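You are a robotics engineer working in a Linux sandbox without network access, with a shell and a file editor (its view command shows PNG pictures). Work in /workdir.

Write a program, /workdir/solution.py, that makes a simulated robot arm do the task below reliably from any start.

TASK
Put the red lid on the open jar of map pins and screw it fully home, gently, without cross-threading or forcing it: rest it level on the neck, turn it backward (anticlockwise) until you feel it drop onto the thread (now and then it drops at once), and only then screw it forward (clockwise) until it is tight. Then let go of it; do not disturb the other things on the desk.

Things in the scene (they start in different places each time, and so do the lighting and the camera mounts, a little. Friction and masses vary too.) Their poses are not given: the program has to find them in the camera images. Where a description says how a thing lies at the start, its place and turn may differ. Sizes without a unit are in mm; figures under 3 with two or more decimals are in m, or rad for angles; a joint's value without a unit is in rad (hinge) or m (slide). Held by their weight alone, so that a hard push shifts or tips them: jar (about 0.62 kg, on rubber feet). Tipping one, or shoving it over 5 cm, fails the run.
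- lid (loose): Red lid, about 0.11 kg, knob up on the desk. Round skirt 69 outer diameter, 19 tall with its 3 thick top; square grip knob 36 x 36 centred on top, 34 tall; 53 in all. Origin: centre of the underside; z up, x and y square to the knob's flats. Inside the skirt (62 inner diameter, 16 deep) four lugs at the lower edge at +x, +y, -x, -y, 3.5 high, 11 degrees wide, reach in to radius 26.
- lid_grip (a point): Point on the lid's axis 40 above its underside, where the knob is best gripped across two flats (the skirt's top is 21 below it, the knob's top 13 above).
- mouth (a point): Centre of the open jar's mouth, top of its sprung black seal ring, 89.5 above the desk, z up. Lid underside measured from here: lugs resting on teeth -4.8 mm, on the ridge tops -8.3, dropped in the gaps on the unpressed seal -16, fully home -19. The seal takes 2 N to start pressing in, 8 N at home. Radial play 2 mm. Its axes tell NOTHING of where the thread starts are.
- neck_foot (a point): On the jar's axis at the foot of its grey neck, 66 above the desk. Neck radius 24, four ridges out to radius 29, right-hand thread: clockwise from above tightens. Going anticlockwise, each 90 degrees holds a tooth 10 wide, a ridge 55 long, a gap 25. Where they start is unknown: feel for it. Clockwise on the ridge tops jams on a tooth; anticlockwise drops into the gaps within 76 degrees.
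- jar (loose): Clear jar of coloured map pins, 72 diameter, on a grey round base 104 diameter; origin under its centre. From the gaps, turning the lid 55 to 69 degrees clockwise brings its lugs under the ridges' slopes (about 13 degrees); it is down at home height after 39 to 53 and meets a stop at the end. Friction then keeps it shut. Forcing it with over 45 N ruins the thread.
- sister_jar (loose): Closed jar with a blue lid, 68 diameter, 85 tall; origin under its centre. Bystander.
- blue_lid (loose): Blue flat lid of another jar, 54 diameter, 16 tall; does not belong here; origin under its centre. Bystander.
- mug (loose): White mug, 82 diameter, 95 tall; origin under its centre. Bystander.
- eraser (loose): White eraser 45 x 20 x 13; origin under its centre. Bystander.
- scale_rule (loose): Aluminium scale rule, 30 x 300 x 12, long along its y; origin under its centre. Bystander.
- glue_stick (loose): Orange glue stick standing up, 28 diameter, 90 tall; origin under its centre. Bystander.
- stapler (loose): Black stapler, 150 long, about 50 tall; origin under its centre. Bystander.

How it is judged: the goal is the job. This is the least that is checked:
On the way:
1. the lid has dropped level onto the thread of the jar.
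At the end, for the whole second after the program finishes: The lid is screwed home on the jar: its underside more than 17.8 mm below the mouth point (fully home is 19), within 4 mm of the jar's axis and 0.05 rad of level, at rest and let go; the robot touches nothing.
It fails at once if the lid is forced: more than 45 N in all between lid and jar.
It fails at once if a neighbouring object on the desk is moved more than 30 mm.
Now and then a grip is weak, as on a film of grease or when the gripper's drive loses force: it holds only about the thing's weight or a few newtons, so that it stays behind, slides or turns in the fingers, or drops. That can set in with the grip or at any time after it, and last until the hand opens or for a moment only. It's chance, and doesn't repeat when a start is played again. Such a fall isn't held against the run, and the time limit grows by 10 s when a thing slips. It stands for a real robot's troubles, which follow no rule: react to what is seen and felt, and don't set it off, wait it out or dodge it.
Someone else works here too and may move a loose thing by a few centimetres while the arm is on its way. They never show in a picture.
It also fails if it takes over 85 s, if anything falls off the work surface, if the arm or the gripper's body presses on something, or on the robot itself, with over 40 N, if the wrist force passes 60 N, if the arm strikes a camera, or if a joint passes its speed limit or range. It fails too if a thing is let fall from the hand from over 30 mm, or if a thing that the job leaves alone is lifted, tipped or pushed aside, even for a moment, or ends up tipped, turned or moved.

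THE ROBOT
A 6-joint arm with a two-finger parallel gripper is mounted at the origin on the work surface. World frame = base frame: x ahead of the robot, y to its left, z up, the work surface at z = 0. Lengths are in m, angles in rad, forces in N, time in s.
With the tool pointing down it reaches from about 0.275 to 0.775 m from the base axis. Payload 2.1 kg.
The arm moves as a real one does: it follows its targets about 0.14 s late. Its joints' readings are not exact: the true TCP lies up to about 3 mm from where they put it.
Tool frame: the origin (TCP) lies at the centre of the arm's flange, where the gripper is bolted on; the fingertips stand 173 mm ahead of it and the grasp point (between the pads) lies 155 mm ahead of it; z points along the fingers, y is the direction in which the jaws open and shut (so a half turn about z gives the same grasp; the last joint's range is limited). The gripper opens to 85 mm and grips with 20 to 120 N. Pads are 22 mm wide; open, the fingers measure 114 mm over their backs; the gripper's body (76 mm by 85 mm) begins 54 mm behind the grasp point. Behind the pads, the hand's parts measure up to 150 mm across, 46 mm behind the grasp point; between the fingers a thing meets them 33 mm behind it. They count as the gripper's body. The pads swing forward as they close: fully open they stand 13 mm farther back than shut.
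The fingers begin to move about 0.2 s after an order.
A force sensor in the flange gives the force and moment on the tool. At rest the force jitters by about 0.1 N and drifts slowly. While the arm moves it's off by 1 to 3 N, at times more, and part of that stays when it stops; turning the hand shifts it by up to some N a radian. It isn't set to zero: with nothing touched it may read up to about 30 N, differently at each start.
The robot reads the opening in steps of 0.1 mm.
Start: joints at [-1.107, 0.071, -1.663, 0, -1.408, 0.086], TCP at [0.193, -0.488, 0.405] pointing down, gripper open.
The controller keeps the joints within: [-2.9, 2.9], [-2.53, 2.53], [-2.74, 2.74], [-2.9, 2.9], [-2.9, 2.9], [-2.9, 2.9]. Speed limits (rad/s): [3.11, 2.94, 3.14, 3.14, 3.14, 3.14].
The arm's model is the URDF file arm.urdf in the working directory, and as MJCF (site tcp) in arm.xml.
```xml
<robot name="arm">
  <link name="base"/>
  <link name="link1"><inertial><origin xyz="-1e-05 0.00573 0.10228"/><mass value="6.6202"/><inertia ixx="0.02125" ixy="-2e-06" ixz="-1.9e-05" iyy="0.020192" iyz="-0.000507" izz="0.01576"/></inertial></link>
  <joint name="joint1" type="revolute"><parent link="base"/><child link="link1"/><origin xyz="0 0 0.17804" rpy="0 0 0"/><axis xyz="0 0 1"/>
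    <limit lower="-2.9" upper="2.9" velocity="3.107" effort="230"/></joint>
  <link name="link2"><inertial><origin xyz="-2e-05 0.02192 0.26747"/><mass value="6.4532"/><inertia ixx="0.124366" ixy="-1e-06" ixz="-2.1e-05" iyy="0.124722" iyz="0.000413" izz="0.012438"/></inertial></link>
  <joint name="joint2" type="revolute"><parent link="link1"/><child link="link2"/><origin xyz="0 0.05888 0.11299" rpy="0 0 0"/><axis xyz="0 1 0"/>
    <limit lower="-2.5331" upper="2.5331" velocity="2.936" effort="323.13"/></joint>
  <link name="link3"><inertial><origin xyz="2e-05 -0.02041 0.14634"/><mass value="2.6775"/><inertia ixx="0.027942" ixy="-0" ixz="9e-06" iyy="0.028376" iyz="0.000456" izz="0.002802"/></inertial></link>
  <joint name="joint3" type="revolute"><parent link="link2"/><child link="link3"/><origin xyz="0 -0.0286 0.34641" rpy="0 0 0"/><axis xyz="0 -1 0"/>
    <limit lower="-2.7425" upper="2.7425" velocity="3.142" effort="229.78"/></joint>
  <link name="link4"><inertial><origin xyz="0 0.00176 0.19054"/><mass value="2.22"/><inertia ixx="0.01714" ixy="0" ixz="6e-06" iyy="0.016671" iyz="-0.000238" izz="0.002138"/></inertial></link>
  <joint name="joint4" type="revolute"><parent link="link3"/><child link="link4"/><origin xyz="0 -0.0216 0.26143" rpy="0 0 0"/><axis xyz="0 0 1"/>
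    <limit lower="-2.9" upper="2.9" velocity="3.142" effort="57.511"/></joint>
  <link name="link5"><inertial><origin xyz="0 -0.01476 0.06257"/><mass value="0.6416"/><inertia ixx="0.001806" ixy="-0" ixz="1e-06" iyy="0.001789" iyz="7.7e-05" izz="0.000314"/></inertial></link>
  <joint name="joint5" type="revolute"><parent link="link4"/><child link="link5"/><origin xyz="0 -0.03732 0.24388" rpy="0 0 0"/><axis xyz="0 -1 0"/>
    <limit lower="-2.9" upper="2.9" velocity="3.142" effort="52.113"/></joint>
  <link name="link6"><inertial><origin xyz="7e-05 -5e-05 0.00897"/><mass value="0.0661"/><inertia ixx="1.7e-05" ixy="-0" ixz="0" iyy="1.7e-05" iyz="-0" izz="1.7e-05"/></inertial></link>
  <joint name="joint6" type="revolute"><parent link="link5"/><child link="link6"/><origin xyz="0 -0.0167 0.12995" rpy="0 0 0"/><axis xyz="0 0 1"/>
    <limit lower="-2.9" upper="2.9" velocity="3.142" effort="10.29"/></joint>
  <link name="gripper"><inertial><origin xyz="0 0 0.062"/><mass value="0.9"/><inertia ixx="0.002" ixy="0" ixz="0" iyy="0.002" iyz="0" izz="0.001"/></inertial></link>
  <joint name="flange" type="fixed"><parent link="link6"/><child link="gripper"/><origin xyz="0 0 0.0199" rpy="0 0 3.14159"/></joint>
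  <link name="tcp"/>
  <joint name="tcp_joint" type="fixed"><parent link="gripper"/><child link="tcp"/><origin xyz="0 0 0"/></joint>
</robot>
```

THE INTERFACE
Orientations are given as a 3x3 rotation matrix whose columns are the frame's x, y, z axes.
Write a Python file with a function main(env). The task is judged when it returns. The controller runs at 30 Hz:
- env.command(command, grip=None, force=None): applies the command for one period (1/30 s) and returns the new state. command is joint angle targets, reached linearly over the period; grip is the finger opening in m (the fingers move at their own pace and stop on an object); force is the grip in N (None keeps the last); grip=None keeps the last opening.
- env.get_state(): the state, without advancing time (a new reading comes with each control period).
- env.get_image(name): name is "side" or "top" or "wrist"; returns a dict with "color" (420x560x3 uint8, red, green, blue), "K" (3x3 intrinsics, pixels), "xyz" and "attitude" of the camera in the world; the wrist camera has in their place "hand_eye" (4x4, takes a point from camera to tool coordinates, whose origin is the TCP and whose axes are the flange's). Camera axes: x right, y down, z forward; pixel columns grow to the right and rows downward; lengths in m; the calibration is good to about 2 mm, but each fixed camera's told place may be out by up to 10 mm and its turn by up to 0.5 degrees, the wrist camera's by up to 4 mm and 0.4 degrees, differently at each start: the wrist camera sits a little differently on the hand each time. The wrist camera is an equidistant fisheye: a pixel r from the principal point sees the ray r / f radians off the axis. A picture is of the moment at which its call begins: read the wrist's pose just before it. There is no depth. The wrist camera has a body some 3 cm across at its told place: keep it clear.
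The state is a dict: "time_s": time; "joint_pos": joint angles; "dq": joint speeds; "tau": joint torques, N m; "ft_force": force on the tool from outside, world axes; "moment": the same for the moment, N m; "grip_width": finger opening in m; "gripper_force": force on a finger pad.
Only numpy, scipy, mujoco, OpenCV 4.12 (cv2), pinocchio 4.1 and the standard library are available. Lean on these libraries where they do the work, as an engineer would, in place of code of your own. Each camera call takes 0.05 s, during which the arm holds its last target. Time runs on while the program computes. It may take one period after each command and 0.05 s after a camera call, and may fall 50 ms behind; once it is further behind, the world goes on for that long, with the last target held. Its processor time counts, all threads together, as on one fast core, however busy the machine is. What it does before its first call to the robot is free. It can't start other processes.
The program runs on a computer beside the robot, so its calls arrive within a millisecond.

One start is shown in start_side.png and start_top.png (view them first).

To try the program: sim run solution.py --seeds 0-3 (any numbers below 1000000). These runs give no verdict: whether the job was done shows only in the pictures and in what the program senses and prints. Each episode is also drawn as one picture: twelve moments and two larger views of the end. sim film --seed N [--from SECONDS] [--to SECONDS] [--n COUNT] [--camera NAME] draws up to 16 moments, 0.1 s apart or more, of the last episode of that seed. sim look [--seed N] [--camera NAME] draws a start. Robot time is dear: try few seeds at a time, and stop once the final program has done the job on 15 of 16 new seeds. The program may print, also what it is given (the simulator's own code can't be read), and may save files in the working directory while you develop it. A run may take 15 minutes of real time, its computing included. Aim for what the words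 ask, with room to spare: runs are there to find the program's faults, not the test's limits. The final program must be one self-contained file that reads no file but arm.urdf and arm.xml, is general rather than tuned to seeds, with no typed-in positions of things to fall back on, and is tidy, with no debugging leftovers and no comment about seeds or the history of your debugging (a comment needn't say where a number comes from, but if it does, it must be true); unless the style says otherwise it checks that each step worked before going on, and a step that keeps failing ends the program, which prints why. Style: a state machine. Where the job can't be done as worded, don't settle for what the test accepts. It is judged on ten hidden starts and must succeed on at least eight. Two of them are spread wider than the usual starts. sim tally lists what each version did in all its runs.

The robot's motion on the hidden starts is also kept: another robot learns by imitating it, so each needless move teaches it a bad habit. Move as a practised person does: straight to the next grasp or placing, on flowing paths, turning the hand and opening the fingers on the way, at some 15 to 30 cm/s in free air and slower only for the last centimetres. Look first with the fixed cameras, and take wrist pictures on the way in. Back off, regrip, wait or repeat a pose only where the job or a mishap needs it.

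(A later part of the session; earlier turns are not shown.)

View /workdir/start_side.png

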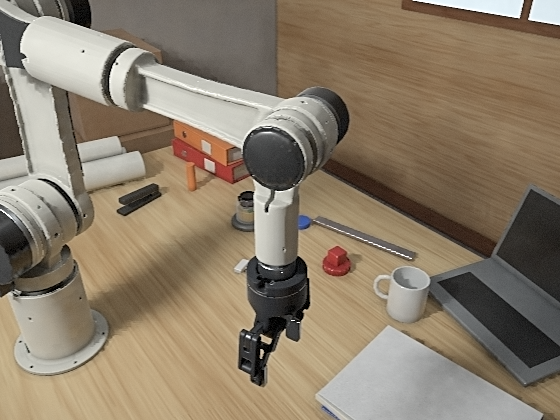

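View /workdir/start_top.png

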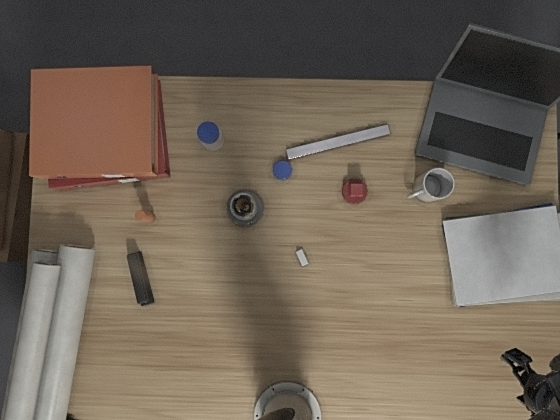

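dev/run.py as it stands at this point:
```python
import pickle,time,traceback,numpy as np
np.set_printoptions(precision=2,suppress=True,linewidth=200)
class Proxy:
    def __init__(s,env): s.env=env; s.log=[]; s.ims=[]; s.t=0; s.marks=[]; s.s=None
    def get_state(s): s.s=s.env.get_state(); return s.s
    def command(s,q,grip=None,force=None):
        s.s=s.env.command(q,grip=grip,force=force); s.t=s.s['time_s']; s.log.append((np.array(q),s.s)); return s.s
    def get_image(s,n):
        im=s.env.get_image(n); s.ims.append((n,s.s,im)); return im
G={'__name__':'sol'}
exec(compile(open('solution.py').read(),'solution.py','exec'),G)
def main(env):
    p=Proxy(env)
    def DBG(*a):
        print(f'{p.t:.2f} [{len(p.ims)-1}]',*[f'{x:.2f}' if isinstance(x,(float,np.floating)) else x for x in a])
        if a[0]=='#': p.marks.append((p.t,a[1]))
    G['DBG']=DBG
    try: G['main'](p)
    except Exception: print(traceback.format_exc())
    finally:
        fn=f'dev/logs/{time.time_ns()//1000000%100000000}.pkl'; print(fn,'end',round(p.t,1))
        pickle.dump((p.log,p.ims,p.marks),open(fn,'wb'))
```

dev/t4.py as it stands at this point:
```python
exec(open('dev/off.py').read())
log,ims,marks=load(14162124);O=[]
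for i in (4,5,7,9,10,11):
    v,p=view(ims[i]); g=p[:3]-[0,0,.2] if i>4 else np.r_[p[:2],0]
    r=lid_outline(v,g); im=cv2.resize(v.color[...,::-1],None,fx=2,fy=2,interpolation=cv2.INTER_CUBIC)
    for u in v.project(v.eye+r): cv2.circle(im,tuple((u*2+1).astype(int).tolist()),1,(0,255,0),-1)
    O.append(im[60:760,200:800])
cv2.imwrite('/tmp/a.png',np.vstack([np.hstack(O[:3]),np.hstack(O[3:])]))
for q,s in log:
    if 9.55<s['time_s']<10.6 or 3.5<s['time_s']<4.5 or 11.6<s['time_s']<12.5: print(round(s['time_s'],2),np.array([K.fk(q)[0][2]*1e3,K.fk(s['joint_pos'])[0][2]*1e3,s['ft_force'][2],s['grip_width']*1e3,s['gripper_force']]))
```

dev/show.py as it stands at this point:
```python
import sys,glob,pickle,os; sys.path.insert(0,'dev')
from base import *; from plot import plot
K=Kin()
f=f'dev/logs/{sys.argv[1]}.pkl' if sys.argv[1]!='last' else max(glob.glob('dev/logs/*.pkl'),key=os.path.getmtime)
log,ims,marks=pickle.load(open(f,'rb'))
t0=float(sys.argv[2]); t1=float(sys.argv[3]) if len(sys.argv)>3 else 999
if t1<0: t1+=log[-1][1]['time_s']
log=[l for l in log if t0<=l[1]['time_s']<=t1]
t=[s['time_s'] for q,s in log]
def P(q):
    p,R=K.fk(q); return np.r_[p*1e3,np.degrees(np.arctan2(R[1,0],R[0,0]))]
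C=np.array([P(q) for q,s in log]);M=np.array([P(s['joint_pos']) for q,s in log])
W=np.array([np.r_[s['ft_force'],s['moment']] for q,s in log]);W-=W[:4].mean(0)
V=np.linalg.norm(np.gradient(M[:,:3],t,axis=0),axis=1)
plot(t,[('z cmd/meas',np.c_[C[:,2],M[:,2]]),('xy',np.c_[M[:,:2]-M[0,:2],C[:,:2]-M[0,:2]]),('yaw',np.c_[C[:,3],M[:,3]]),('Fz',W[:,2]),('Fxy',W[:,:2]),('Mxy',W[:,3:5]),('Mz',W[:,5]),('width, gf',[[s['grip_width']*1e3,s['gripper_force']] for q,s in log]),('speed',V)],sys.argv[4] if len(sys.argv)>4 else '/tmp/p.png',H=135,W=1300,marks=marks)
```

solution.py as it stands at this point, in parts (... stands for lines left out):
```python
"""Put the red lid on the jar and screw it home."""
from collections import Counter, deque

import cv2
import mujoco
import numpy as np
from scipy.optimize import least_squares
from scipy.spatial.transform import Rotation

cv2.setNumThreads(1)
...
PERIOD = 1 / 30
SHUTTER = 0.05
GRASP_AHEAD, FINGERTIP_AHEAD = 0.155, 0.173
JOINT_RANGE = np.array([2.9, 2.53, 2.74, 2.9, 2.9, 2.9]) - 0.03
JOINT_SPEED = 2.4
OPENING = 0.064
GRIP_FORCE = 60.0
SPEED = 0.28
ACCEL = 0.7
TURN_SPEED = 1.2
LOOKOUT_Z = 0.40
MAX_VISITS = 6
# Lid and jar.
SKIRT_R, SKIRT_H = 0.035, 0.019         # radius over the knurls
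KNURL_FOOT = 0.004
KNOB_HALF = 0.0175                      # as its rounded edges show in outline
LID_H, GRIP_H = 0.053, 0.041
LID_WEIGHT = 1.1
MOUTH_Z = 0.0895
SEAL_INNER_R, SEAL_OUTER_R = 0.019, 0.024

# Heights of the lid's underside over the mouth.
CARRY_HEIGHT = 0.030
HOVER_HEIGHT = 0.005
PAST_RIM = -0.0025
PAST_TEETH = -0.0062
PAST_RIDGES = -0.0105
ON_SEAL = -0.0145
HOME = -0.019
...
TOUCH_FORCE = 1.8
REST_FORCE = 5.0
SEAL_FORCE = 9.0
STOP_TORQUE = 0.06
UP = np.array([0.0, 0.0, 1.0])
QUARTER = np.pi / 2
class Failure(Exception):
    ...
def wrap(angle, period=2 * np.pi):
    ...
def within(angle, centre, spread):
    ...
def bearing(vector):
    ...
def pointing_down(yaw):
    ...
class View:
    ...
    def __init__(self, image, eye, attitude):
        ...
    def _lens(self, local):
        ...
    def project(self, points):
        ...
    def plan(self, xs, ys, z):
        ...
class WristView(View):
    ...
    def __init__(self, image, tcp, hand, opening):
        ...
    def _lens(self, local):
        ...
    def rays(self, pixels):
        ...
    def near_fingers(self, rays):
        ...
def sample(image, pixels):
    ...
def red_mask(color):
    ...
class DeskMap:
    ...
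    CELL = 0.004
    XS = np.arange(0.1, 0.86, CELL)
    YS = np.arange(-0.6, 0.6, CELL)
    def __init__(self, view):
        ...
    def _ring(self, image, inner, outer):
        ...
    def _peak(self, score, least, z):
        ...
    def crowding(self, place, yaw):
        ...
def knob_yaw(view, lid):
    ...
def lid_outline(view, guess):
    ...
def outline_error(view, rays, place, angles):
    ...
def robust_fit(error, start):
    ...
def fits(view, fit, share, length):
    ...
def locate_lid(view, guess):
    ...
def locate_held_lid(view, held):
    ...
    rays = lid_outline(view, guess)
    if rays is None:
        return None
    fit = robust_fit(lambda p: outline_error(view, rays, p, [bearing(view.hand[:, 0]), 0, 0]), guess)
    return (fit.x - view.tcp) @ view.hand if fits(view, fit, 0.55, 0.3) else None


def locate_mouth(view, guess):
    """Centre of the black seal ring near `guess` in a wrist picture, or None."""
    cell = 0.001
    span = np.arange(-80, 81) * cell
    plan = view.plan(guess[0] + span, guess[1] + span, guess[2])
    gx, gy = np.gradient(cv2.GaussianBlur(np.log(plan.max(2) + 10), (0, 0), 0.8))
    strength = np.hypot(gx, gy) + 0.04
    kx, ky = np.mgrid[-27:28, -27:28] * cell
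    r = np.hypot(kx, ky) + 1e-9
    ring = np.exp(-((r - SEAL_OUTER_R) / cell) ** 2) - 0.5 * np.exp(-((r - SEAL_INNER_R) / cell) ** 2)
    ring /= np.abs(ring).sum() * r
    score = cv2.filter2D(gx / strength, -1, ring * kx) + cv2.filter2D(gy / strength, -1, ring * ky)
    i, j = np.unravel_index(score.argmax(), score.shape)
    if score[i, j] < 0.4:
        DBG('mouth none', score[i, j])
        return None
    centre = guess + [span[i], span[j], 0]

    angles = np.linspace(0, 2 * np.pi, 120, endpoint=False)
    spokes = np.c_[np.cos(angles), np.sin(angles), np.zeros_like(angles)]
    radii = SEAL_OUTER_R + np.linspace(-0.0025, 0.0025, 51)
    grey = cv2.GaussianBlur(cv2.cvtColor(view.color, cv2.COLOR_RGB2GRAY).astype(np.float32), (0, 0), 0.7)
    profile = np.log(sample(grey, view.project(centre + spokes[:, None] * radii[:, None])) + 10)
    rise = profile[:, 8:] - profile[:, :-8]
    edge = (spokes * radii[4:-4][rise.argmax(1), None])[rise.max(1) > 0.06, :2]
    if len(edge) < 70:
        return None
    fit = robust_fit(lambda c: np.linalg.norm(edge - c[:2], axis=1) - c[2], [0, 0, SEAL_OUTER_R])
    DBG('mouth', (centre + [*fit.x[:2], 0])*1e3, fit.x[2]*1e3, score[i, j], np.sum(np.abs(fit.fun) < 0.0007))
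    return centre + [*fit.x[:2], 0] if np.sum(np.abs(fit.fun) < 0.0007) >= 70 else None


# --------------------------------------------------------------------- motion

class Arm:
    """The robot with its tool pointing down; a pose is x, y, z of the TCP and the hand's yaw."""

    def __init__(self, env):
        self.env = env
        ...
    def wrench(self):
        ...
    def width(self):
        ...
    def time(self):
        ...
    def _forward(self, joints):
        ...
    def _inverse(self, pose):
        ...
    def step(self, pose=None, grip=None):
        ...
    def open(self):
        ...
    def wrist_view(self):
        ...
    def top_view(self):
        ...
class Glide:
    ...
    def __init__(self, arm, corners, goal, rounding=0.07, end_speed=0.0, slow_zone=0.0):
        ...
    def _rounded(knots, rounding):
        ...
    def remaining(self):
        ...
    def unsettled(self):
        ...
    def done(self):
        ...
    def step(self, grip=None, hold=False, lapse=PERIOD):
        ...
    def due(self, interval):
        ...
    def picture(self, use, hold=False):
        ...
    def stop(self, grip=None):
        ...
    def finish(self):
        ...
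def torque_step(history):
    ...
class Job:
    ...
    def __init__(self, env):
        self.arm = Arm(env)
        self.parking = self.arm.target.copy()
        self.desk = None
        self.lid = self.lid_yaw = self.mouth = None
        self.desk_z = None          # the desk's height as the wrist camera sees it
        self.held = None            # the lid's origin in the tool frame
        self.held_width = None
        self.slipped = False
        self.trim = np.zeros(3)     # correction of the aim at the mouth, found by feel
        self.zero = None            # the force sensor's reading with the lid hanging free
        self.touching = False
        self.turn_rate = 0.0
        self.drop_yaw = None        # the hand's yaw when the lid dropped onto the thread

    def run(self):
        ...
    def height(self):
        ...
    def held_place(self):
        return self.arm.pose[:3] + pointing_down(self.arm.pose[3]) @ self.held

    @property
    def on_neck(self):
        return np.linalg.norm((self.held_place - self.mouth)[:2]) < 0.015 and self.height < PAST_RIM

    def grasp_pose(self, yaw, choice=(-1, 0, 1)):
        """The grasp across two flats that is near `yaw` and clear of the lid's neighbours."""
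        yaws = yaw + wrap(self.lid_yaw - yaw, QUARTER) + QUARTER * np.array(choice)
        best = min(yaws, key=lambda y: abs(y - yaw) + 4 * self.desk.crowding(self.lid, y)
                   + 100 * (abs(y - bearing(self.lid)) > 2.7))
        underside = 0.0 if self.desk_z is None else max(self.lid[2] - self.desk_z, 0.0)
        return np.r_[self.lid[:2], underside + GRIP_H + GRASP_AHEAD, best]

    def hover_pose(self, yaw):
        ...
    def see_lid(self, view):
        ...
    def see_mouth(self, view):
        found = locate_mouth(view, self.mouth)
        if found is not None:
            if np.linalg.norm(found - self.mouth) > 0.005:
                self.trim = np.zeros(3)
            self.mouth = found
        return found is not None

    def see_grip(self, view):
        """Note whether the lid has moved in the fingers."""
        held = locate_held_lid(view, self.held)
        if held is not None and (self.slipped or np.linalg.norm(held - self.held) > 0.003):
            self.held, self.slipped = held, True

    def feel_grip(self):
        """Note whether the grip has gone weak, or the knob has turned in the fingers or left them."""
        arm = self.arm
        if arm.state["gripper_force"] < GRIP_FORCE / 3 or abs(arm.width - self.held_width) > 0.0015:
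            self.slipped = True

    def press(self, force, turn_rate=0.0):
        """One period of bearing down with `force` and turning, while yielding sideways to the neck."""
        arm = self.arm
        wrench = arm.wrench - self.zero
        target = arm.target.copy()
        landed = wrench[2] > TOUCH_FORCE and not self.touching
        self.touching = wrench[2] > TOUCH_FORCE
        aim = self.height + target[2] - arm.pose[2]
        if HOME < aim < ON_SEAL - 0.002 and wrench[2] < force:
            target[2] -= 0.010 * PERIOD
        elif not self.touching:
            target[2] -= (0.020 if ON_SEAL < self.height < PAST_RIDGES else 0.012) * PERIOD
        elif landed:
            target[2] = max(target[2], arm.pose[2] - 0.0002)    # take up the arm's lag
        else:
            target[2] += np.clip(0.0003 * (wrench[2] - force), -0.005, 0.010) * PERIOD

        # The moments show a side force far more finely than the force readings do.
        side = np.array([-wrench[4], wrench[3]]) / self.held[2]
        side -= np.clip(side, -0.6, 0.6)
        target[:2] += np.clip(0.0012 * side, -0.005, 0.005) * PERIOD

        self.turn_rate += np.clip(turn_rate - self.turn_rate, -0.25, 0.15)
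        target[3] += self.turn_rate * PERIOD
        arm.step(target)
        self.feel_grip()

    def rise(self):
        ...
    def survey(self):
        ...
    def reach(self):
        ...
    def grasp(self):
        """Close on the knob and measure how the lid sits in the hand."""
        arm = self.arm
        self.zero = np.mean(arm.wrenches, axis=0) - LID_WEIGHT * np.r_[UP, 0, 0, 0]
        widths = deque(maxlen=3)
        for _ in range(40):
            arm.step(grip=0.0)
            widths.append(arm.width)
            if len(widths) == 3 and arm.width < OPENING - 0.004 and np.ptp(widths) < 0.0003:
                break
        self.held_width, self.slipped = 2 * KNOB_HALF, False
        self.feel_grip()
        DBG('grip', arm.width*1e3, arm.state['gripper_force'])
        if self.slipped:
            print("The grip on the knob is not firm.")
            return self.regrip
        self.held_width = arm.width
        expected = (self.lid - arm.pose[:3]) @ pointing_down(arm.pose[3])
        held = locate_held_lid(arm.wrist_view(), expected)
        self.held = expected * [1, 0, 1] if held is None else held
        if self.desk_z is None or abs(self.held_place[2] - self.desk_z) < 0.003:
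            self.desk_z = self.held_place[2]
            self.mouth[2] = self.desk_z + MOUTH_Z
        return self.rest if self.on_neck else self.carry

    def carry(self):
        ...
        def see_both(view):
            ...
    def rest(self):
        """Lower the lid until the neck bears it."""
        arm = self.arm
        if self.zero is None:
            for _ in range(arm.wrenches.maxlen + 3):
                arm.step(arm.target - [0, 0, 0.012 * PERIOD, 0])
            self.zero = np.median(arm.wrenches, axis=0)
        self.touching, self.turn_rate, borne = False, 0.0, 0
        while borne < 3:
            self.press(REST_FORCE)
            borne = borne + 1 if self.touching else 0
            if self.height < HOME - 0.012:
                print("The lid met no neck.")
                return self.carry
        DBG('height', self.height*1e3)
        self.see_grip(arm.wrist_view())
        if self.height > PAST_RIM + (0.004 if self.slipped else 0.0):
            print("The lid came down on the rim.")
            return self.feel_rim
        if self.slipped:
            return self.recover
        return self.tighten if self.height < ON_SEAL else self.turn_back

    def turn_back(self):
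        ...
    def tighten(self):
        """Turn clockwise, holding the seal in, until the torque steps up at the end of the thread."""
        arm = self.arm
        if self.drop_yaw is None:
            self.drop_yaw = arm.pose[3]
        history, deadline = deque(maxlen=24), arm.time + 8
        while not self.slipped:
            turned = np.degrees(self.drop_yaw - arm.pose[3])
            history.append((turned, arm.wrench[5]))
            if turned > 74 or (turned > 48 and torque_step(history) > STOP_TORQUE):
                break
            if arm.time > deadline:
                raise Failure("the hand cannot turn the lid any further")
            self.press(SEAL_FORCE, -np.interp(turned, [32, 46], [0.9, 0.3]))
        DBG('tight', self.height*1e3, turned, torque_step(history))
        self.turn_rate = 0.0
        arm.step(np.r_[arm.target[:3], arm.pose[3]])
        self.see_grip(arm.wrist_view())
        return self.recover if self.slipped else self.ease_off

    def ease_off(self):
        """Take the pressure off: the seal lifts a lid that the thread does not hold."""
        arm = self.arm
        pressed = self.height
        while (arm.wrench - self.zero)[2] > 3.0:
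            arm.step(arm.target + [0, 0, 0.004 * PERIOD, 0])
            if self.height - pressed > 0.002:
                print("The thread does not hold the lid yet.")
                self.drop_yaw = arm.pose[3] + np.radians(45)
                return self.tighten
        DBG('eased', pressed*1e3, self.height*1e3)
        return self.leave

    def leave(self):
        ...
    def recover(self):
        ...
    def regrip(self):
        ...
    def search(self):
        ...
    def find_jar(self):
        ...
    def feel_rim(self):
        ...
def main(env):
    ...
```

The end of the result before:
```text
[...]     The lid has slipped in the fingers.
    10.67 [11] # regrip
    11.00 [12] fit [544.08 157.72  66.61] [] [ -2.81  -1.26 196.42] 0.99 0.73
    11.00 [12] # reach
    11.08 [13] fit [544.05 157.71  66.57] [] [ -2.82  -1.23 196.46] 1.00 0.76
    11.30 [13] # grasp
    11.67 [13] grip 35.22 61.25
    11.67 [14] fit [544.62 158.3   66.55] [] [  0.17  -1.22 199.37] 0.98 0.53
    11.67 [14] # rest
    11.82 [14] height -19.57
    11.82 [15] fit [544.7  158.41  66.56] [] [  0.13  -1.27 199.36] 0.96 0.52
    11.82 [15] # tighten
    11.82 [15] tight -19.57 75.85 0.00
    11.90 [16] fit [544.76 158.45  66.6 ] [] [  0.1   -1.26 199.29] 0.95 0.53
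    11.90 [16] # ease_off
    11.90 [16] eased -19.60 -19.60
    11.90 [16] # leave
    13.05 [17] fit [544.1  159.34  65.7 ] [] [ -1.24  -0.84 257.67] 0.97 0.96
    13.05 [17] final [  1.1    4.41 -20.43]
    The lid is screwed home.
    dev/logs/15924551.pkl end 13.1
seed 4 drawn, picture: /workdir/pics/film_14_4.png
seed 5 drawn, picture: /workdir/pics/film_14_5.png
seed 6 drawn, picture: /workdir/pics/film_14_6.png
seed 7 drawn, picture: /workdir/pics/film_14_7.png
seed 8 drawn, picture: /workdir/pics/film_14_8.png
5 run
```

```bash
cd /workdir; python3 dev/show.py 15924551 6.1 12; cat > dev/t7.py <<'E'
exec(open('dev/off.py').read())
O=[]
for n,m in ((15891740,[.5393,.3162,.0839]),(15888983,[.490,-.0782,.0814]),(15924551,[.5438,.1557,.0861])):
    log,ims,marks=load(n);a=np.linspace(-.045,.045,420);r=[]
    for i in (6,7,8,9):
        v,p=view(ims[i]); r.append((255*(v.plan(m[0]+a,m[1]+a,m[2])/255)**.7).astype(np.uint8)[...,::-1])
    O.append(np.hstack(r))
cv2.imwrite('/tmp/a.png',np.vstack(O))
E
python3 dev/t7.py
```

View /tmp/a.png

View /tmp/p.png

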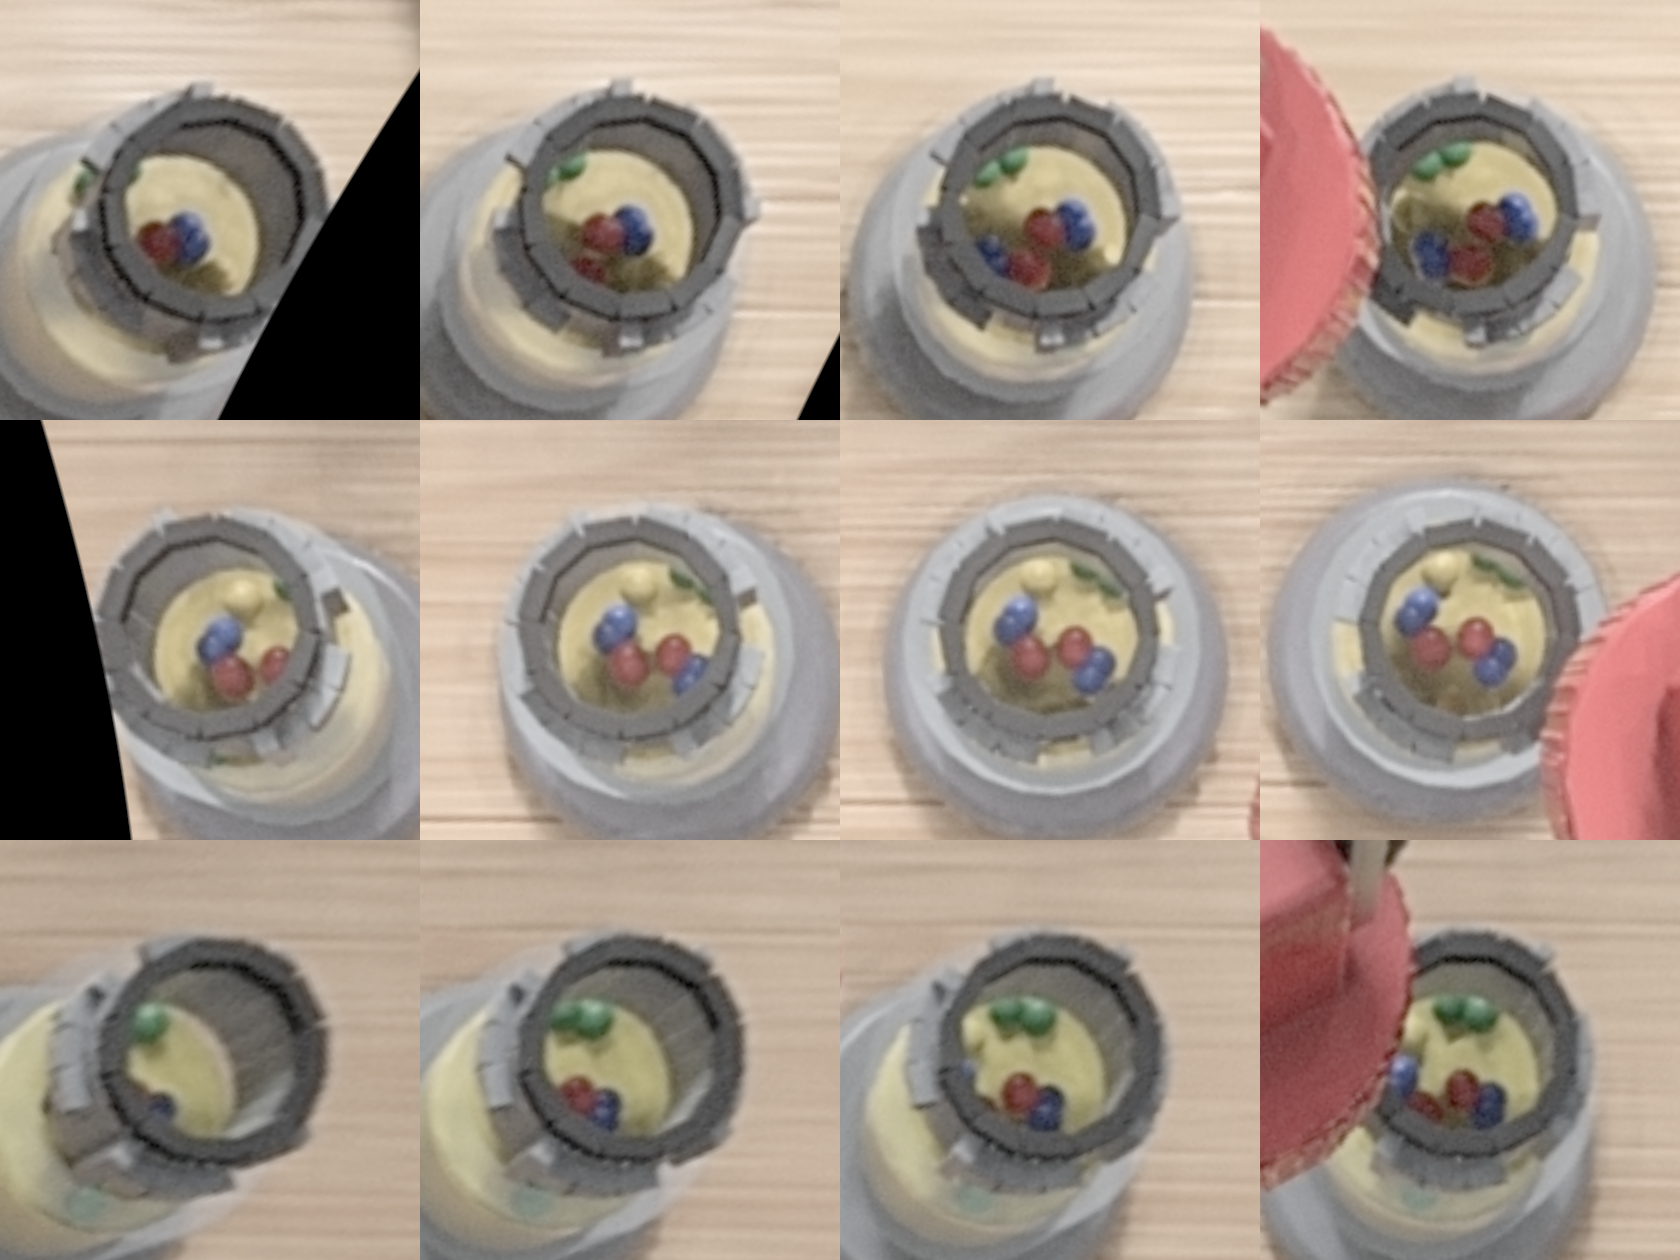

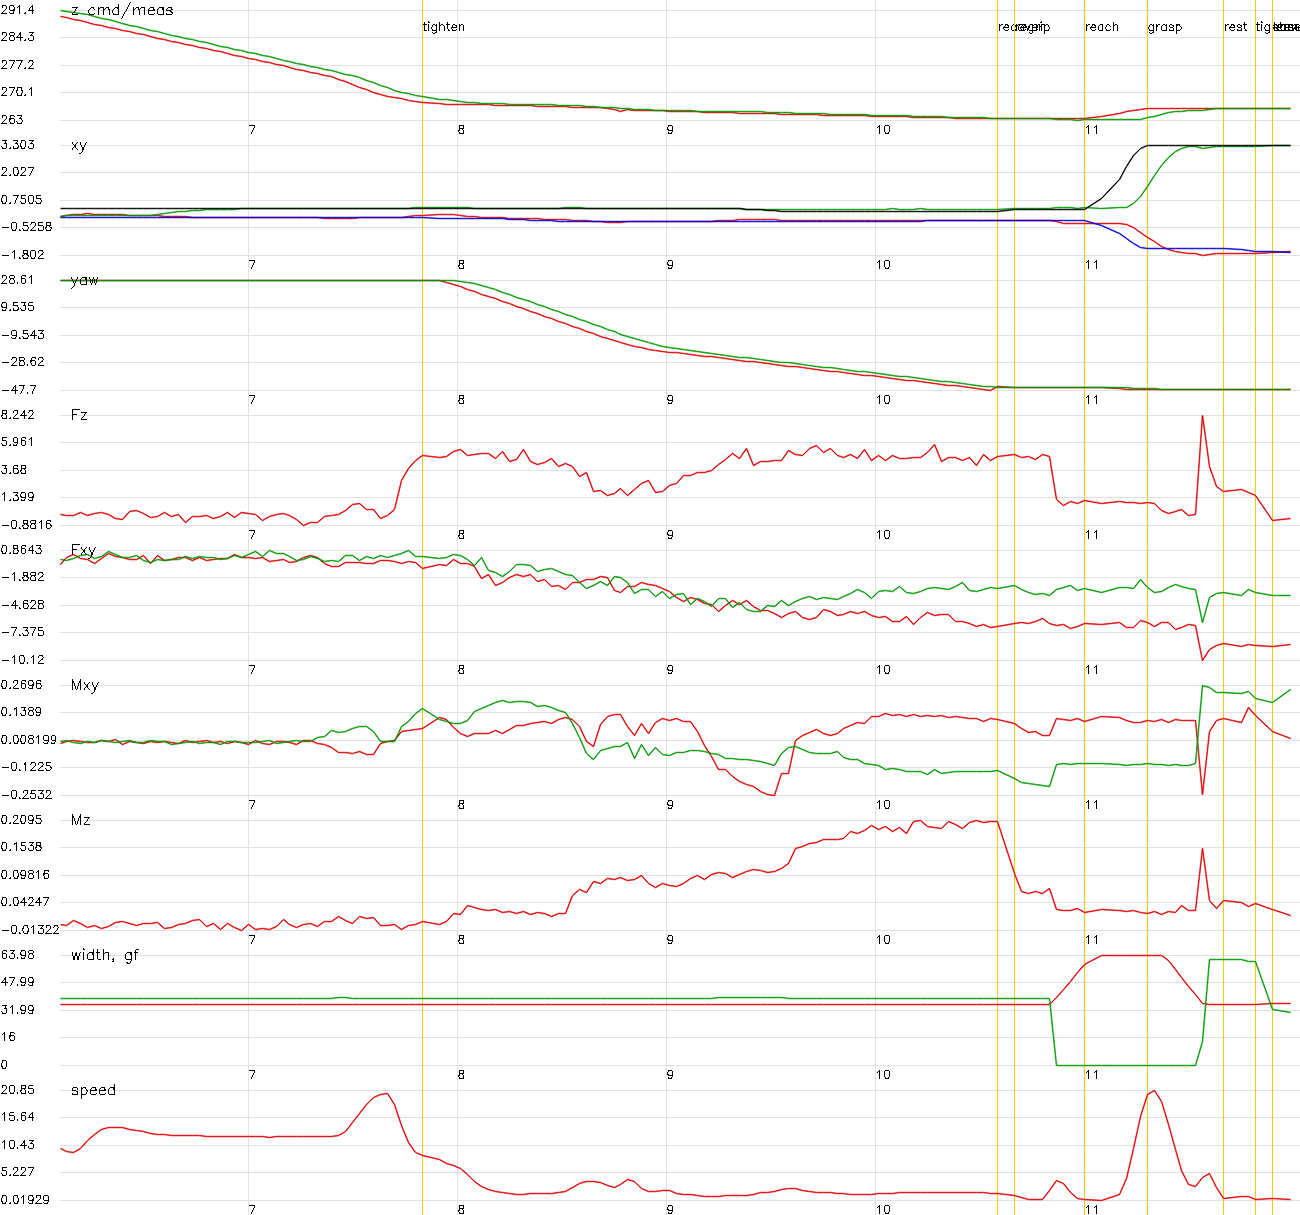

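```bash
cd /workdir; cat > dev/ring.py <<'E'
def seal_score(view, centre, reach, cell):
    """Offsets up to `reach`, and how well the picture matches the seal ring centred at each pair of them."""
    margin = int(0.027 / cell)
    count = int(reach / cell) + margin
    span = np.arange(-count, count + 1) * cell
    plan = view.plan(centre[0] + span, centre[1] + span, centre[2])
    shade = cv2.GaussianBlur(np.log(cv2.cvtColor(plan, cv2.COLOR_RGB2GRAY) + 15), (0, 0), 0.9)
    gx, gy = np.gradient(shade, cell * 1000)
    strength = np.hypot(np.hypot(gx, gy), EPS)
    gx, gy = gx / strength, gy / strength
    kx, ky = np.mgrid[-margin:margin + 1, -margin:margin + 1] * cell
    r, angle = np.hypot(kx, ky), np.arctan2(ky, kx)
    inner, band, outer = (np.exp(-((r - radius) / 0.0008) ** 2) for radius in np.linspace(0.0188, 0.0238, 3))
    inner, band, outer = inner / inner.sum(), band / band.sum(), outer / outer.sum()
    signed, either = W[0]*(outer - W[3]*inner), W[1]*(outer + inner)
    terms = [(gx, signed * np.cos(angle)), (gy, signed * np.sin(angle)),
             (gx * gx - gy * gy, either * np.cos(2 * angle)), (2 * gx * gy, either * np.sin(2 * angle)),
             (gx * gx + gy * gy, -W[2]*band)]
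    score = sum(cv2.filter2D(image, -1, kernel) for image, kernel in terms)
    return span[margin:-margin], score[margin:-margin, margin:-margin]
E
cat > dev/t8.py <<'E'
exec(open('dev/off.py').read());exec(open('dev/ring.py').read())
D=[]
for f in sorted(glob.glob('dev/logs/*.pkl')):
    log,ims,marks=pickle.load(open(f,'rb'));M=dict((n,t) for t,n in marks[::-1])
    if 'rest' not in M: continue
    s=[s for q,s in log if s['time_s']>M['rest']+.3][0]; p=K.fk(s['joint_pos'])[0]
    vs=[view(e)[0] for e in ims if M['carry']-.01<=e[1]['time_s']<M['rest']]
    h=locate_held_lid(vs[0],np.array([0,0,.2]))
    D.append((f,vs[1:],np.r_[p[:2],vs[0].tcp[2]-h[2]+MOUTH_Z+.001]))
for EPS,W in [(.05,(1,0,0,.5)),(.05,(1,0,1,1)),(.05,(1,.5,1,1)),(.08,(1,.5,1.5,.5)),(.08,(1,1,2,.5)),(.05,(1,1,2,.5)),(.12,(1,1,2,.5)),(.08,(0,1,2,1))]:
    out=[];sp=[]
    for f,vs,m in D:
        C=[]
        for v in vs:
            t=time.time();a,S=seal_score(v,m,.01,.0005);i,j=np.unravel_index(S.argmax(),S.shape);b=S[i,j]
            far=np.hypot(a[:,None]-a[i],a-a[j])>.0025
            a2,S2=seal_score(v,m,.07,.001);far2=np.hypot(a2[:,None],a2)>.01
            out.append([b,b-S[far].max(),S2[~far2].max()-S2[far2].max(),S2[far2].max(),time.time()-t]);C.append([a[i],a[j]])
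        sp.append(np.abs(np.array(C)-np.median(C,0)).max()*1e3)
    out=np.array(out);print(EPS,W,'min',out.min(0),'p10',np.percentile(out,10,0),'max',out.max(0),'\n   ',np.array(sp))
log,ims,marks=load(15924551)
print([(round(s['time_s'],2),round(s['gripper_force']),round(s['grip_width']*1e3,1)) for q,s in log if 3.4<s['time_s']<6.2][::3])
E
python3 dev/t8.py
```

```text
0.05 (1, 0, 0, 0.5) min [0.55 0.03 0.24 0.31 0.03] p10 [0.71 0.1  0.47 0.36 0.03] max [1.21 0.6  0.91 0.59 0.03] 
    [0.5  0.5  0.75 0.5  0.5  0.75 3.75 0.5  0.5  0.5 ]
0.05 (1, 0, 1, 1) min [-0.04  0.08  0.24  0.11  0.03] p10 [0.28 0.24 0.46 0.12 0.03] max [1.34 1.2  1.31 0.27 0.03] 
    [0.5  0.75 0.75 0.5  0.75 0.75 0.5  0.5  0.5  0.75]
0.05 (1, 0.5, 1, 1) min [0.48 0.1  0.46 0.17 0.03] p10 [0.76 0.34 0.72 0.2  0.03] max [2.03 1.54 1.91 0.52 0.03] 
    [0.5  0.75 1.25 1.   0.75 0.75 0.5  0.5  0.5  0.75]
0.08 (1, 0.5, 1.5, 0.5) min [0.17 0.21 0.06 0.05 0.03] p10 [0.55 0.46 0.41 0.08 0.03] max [1.56 1.46 1.43 0.26 0.03] 
    [0.5  1.25 0.75 0.5  0.5  0.5  0.75 0.75 0.5  0.5 ]
0.08 (1, 1, 2, 0.5) min [0.46 0.41 0.07 0.05 0.03] p10 [0.81 0.5  0.59 0.09 0.03] max [2.12 1.92 1.95 0.39 0.03] 
    [0.5  0.75 0.5  0.5  0.75 0.5  0.5  0.25 0.5  0.75]
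0.05 (1, 1, 2, 0.5) min [0.26 0.33 0.21 0.01 0.03] p10 [0.64 0.49 0.56 0.03 0.03] max [2.16 2.04 2.23 0.25 0.03] 
    [0.5  1.   0.5  0.5  0.75 0.5  0.5  0.25 0.5  0.5 ]
0.12 (1, 1, 2, 0.5) min [ 0.58  0.38 -0.02  0.06  0.03] p10 [0.89 0.58 0.59 0.12 0.03] max [1.93 1.72 1.61 0.46 0.03] 
    [0.5  1.25 0.5  0.5  0.75 0.5  0.5  0.25 0.5  0.75]
0.08 (0, 1, 2, 1) min [ 0.04  0.02 -0.01 -0.01  0.03] p10 [0.37 0.45 0.25 0.05 0.03] max [1.02 1.05 0.88 0.13 0.03] 
    [1.   0.75 0.5  0.75 1.   0.25 0.75 0.75 0.5  1.  ]
[(3.42, 0, 45.9), (3.52, 61, 35.1), (3.67, 60, 35.1), (3.77, 60, 35.1), (3.87, 40, 35.3), (3.97, 39, 35.5), (4.07, 39, 35.5), (4.17, 39, 35.5), (4.27, 39, 35.5), (4.37, 39, 35.5), (4.47, 39, 35.5), (4.57, 39, 35.5), (4.67, 39, 35.5), (4.77, 39, 35.5), (4.87, 39, 35.5), (5.02, 39, 35.5), (5.12, 39, 35.5), (5.27, 39, 35.5), (5.42, 39, 35.5), (5.57, 39, 35.5), (5.67, 39, 35.5), (5.77, 39, 35.5), (5.87, 39, 35.5), (5.97, 39, 35.5), (6.07, 39, 35.5), (6.17, 39, 35.5)]
```

```bash
cd /workdir; python3 - <<'E'
s=open('solution.py').read()
def rep(a,b):
    global s
    assert s.count(a)==1,(a,s.count(a)); s=s.replace(a,b)
a=s.index('def locate_mouth'); b=s.index('# --------------------------------------------------------------------- motion')
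s=s[:a]+'''@cache
def seal_kernels(cell):
    """Filters for the seal ring: two round edges, mostly darker towards the even band between them."""
    half = int(0.027 / cell)
    x, y = np.mgrid[-half:half + 1, -half:half + 1] * cell
    r, angle = np.hypot(x, y), np.arctan2(y, x)
    rings = [np.exp(-((r - radius) / 0.0008) ** 2) for radius in np.linspace(SEAL_INNER_R, SEAL_OUTER_R, 3)]
    inner, band, outer = (ring / ring.sum() for ring in rings)
    darker, edges = outer - 0.7 * inner, outer + inner
    return np.float32([darker * np.cos(angle), darker * np.sin(angle),
                       edges * np.cos(2 * angle), edges * np.sin(2 * angle), -2 * band])


def locate_mouth(view, guess):
    """Centre of the seal ring near `guess` in a wrist picture, or None."""
    centre = guess
    for reach, cell in ((0.065, 0.001), (0.003, 0.0005)):
        kernels = seal_kernels(cell)
        margin = kernels.shape[1] // 2
        span = np.arange(-round(reach / cell) - margin, round(reach / cell) + margin + 1) * cell
        plan = view.plan(centre[0] + span, centre[1] + span, centre[2])
        shade = cv2.GaussianBlur(np.log(cv2.cvtColor(plan, cv2.COLOR_RGB2GRAY) + 15), (0, 0), 0.9)
        gradient = np.array(np.gradient(shade, cell * 1000))
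        gx, gy = gradient / np.sqrt((gradient ** 2).sum(0) + 0.05 ** 2)
        features = gx, gy, gx * gx - gy * gy, 2 * gx * gy, gx * gx + gy * gy
        score = sum(cv2.filter2D(feature, -1, kernel) for feature, kernel in zip(features, kernels))
        score, span = score[margin:-margin, margin:-margin], span[margin:-margin]
        peak = np.maximum(score - score.max() + 0.2, 0)
        centre = centre + np.array([peak.sum(1) @ span, peak.sum(0) @ span, 0]) / peak.sum()
    DBG('mouth', centre*1e3, score.max())
    return centre if score.max() > 0.5 else None


'''+s[b:]
rep('SEAL_OUTER_R = 0.019, 0.024','SEAL_OUTER_R = 0.0188, 0.0238')
rep('from collections import Counter, deque\n','from collections import Counter, deque\nfrom functools import cache\n')
rep('''        if found is not None:
            if np.linalg.norm(found - self.mouth) > 0.005:
                self.trim = np.zeros(3)
            self.mouth = found
        return found is not None
''','''        if found is None:
            return False
        if np.linalg.norm(found - self.mouth) > 0.003:
            self.mouth, self.trim = found, np.zeros(3)
        else:
            self.mouth += 0.6 * (found - self.mouth)
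        return True
''')
a=s.index('    def feel_grip'); b=s.index('    def press')
s=s[:a]+s[b:]
rep('''    def grasp_pose(''','''    @property
    def firm(self):
        """Whether the pads bear with full force on the knob's flats."""
        arm = self.arm
        return arm.state["gripper_force"] > 0.8 * GRIP_FORCE and abs(arm.width - 2 * KNOB_HALF) < 0.002

    def grasp_pose(''')
rep('''        arm.step(target)
        self.feel_grip()
''','''        arm.step(target)
        self.slipped = self.slipped or not self.firm
''')
rep('''        self.held_width, self.slipped = 2 * KNOB_HALF, False
        self.feel_grip()
''','')
rep('''        if self.slipped:
            print("The grip on''','''        if not self.firm:
            print("The grip on''')
rep('        self.held_width = arm.width\n','        self.slipped = False\n')
rep('        self.held_width = None\n','')
rep('''            self.feel_grip()
            if arm.width < self.held_width - 0.006:''','''            if arm.width < 2 * KNOB_HALF - 0.006:''')
rep('''        history, deadline = deque(maxlen=24), arm.time + 8
''','''        history, deadline = deque(maxlen=24), arm.time + 8
        most = max(72, np.degrees(self.drop_yaw - arm.pose[3]) + 6)
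''')
rep('turned > 74 or','turned > most or')
rep('0.004 * PERIOD, 0])\n            if self.height - pressed > 0.002:','0.005 * PERIOD, 0])\n            if self.height - pressed > 0.0015:')
open('solution.py','w').write(s)
E
cat > dev/brief.sh <<'E'
tee -a dev/all.txt | grep -v -E "  yaw| fit | # (survey|reach|grasp|ease_off|leave|rest|turn_back|tighten)|printed:|drawn| top | grip [0-9]"
E
sim run dev/run.py --seeds 9-16 | sh dev/brief.sh
```

```text
seed 9: ran (19.68 s)
  peaks (forces smoothed over 0.04 s; joint_speed as a share of its limit): {'wrist_N': 12.97, 'joint_speed': 0.43}; upsets: ['lid was moved 22 mm at 3.0 s']
    4.70 [6] # carry
    6.18 [7] mouth [ 531.94 -103.68   86.05] 1.51
    6.37 [8] mouth [ 532.44 -103.72   86.05] 1.52
    6.55 [9] mouth [ 532.67 -103.92   86.05] 1.47
    6.73 [10] mouth [ 533.19 -103.73   86.05] 1.61
    9.12 [10] height -8.91
    9.12 [11] # recover
    The lid has slipped in the fingers.
    9.20 [11] # regrip
    12.12 [18] height -8.03
    14.63 [19] drop -16.33 55.96
    16.58 [20] tight -18.87 60.91 0.06
    17.23 [21] eased -18.91 -18.39
    18.33 [22] final [  3.33   1.7  -19.68]
    The lid is screwed home.
    dev/logs/16313365.pkl end 18.3
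seed 10: ran (13.57 s)
  peaks (forces smoothed over 0.04 s; joint_speed as a share of its limit): {'wrist_N': 14.09, 'joint_speed': 0.4}
    3.85 [5] # carry
    5.27 [6] mouth [ 495.68 -175.68   82.26] 1.36
    5.48 [7] mouth [ 496.1  -175.77   82.26] 1.73
    5.67 [8] mouth [ 496.45 -175.72   82.26] 1.87
    5.85 [9] mouth [ 496.72 -175.64   82.26] 1.56
    7.63 [9] height -8.18
    8.75 [10] drop -16.55 10.79
    10.53 [11] tight -18.95 58.04 0.10
    11.12 [12] eased -18.95 -18.54
    12.22 [13] final [  1.25  -0.11 -19.16]
    The lid is screwed home.
    dev/logs/16276798.pkl end 12.2
seed 11: ran (16.43 s)
  peaks (forces smoothed over 0.04 s; joint_speed as a share of its limit): {'wrist_N': 10.44, 'joint_speed': 0.41}
    3.32 [5] # carry
    5.40 [6] mouth [409.01  96.93  82.93] 1.02
    5.62 [7] mouth [408.31  96.43  82.93] 1.04
    5.80 [8] mouth [407.99  95.41  82.93] 1.16
    5.98 [9] mouth [408.1   94.05  82.93] 1.18
    7.67 [9] height -3.96
    7.67 [10] # recover
    The lid has slipped in the fingers.
    7.75 [10] # regrip
    8.93 [13] height -8.91
    11.52 [14] drop -17.05 53.09
    13.40 [15] tight -19.58 59.75 0.10
    13.98 [16] eased -19.59 -19.14
    15.08 [17] final [ -1.64   0.47 -20.02]
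    The lid is screwed home.
    dev/logs/16303585.pkl end 15.1
seed 12: ran (15.93 s)
  peaks (forces smoothed over 0.04 s; joint_speed as a share of its limit): {'wrist_N': 11.6, 'joint_speed': 0.28}
    4.45 [5] # carry
    6.77 [6] mouth [ 588.74 -265.72   87.35] 1.63
    6.98 [7] mouth [ 589.16 -266.43   87.35] 1.95
    7.17 [8] mouth [ 589.46 -266.54   87.35] 1.94
    7.35 [9] mouth [ 589.82 -266.6    87.35] 1.86
    9.17 [9] height -8.13
    10.98 [10] drop -16.08 33.90
    12.83 [11] tight -18.79 59.17 0.10
    13.48 [12] eased -18.80 -18.58
    14.58 [13] final [  0.28   1.02 -19.94]
    The lid is screwed home.
    dev/logs/16280785.pkl end 14.6
seed 13: ran (14.77 s)
  peaks (forces smoothed over 0.04 s; joint_speed as a share of its limit): {'wrist_N': 10.02, 'joint_speed': 0.35}; upsets: ['lid was moved 32 mm at 2.4 s']
    4.35 [5] # carry
    5.43 [6] mouth [496.49 -70.17  86.48] 1.38
    5.62 [7] mouth [496.83 -70.41  86.48] 1.53
    5.80 [8] mouth [497.2  -70.55  86.48] 1.68
    5.98 [9] mouth [497.53 -70.65  86.48] 1.75
    7.57 [9] height -5.58
    10.28 [10] drop -16.49 56.25
    11.90 [11] tight -19.10 55.18 0.11
    12.32 [12] eased -19.10 -18.74
    13.42 [13] final [ -0.42   0.82 -19.35]
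    The lid is screwed home.
    dev/logs/16303408.pkl end 13.4
seed 14: ran (15.27 s)
  peaks (forces smoothed over 0.04 s; joint_speed as a share of its limit): {'wrist_N': 12.69, 'joint_speed': 0.37}
    3.92 [7] # carry
    6.07 [8] mouth [461.62 189.15  86.44] -0.03
    6.25 [9] mouth [458.   192.08  86.44] 1.03
    6.43 [10] mouth [457.82 191.74  86.44] 1.13
    6.62 [11] mouth [457.55 191.45  86.44] 1.29
    8.47 [11] height -8.30
    10.35 [12] drop -16.55 36.00
    12.27 [13] tight -19.25 60.30 0.06
    12.82 [14] eased -19.23 -18.61
    13.92 [15] final [ -2.09  -0.26 -19.56]
    The lid is screwed home.
    dev/logs/16311862.pkl end 13.9
seed 15: ran (12.88 s)
  peaks (forces smoothed over 0.04 s; joint_speed as a share of its limit): {'wrist_N': 10.48, 'joint_speed': 0.28}
    4.25 [5] # carry
    5.37 [6] mouth [489.94 -50.27  86.98] 0.76
    5.55 [7] mouth [490.03 -50.36  86.98] 1.13
    5.73 [8] mouth [490.32 -50.65  86.98] 1.07
    5.92 [9] mouth [490.34 -51.27  86.98] 1.22
    8.27 [9] height -17.11
    9.85 [10] tight -19.29 54.59 0.08
    10.43 [11] eased -19.29 -18.57
    11.53 [12] final [ -2.42  -1.03 -18.86]
    The lid is screwed home.
    dev/logs/16334931.pkl end 11.5
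seed 16: ran (14.77 s)
  peaks (forces smoothed over 0.04 s; joint_speed as a share of its limit): {'wrist_N': 13.79, 'joint_speed': 0.28}; upsets: ['lid was moved 20 mm at 2.4 s']
    4.25 [5] # carry
    5.93 [6] mouth [ 449.7  -158.79   86.89] 1.72
    6.12 [7] mouth [ 449.95 -159.01   86.89] 1.78
    6.30 [8] mouth [ 450.29 -159.12   86.89] 1.93
    6.48 [9] mouth [ 450.47 -159.21   86.89] 1.92
    8.33 [9] height -8.33
    10.02 [10] drop -16.35 26.83
    11.73 [11] tight -18.96 56.89 0.09
    12.32 [12] eased -18.96 -18.68
    13.42 [13] final [ -0.62   1.2  -19.55]
    The lid is screwed home.
    dev/logs/16327811.pkl end 13.4
8 run
```

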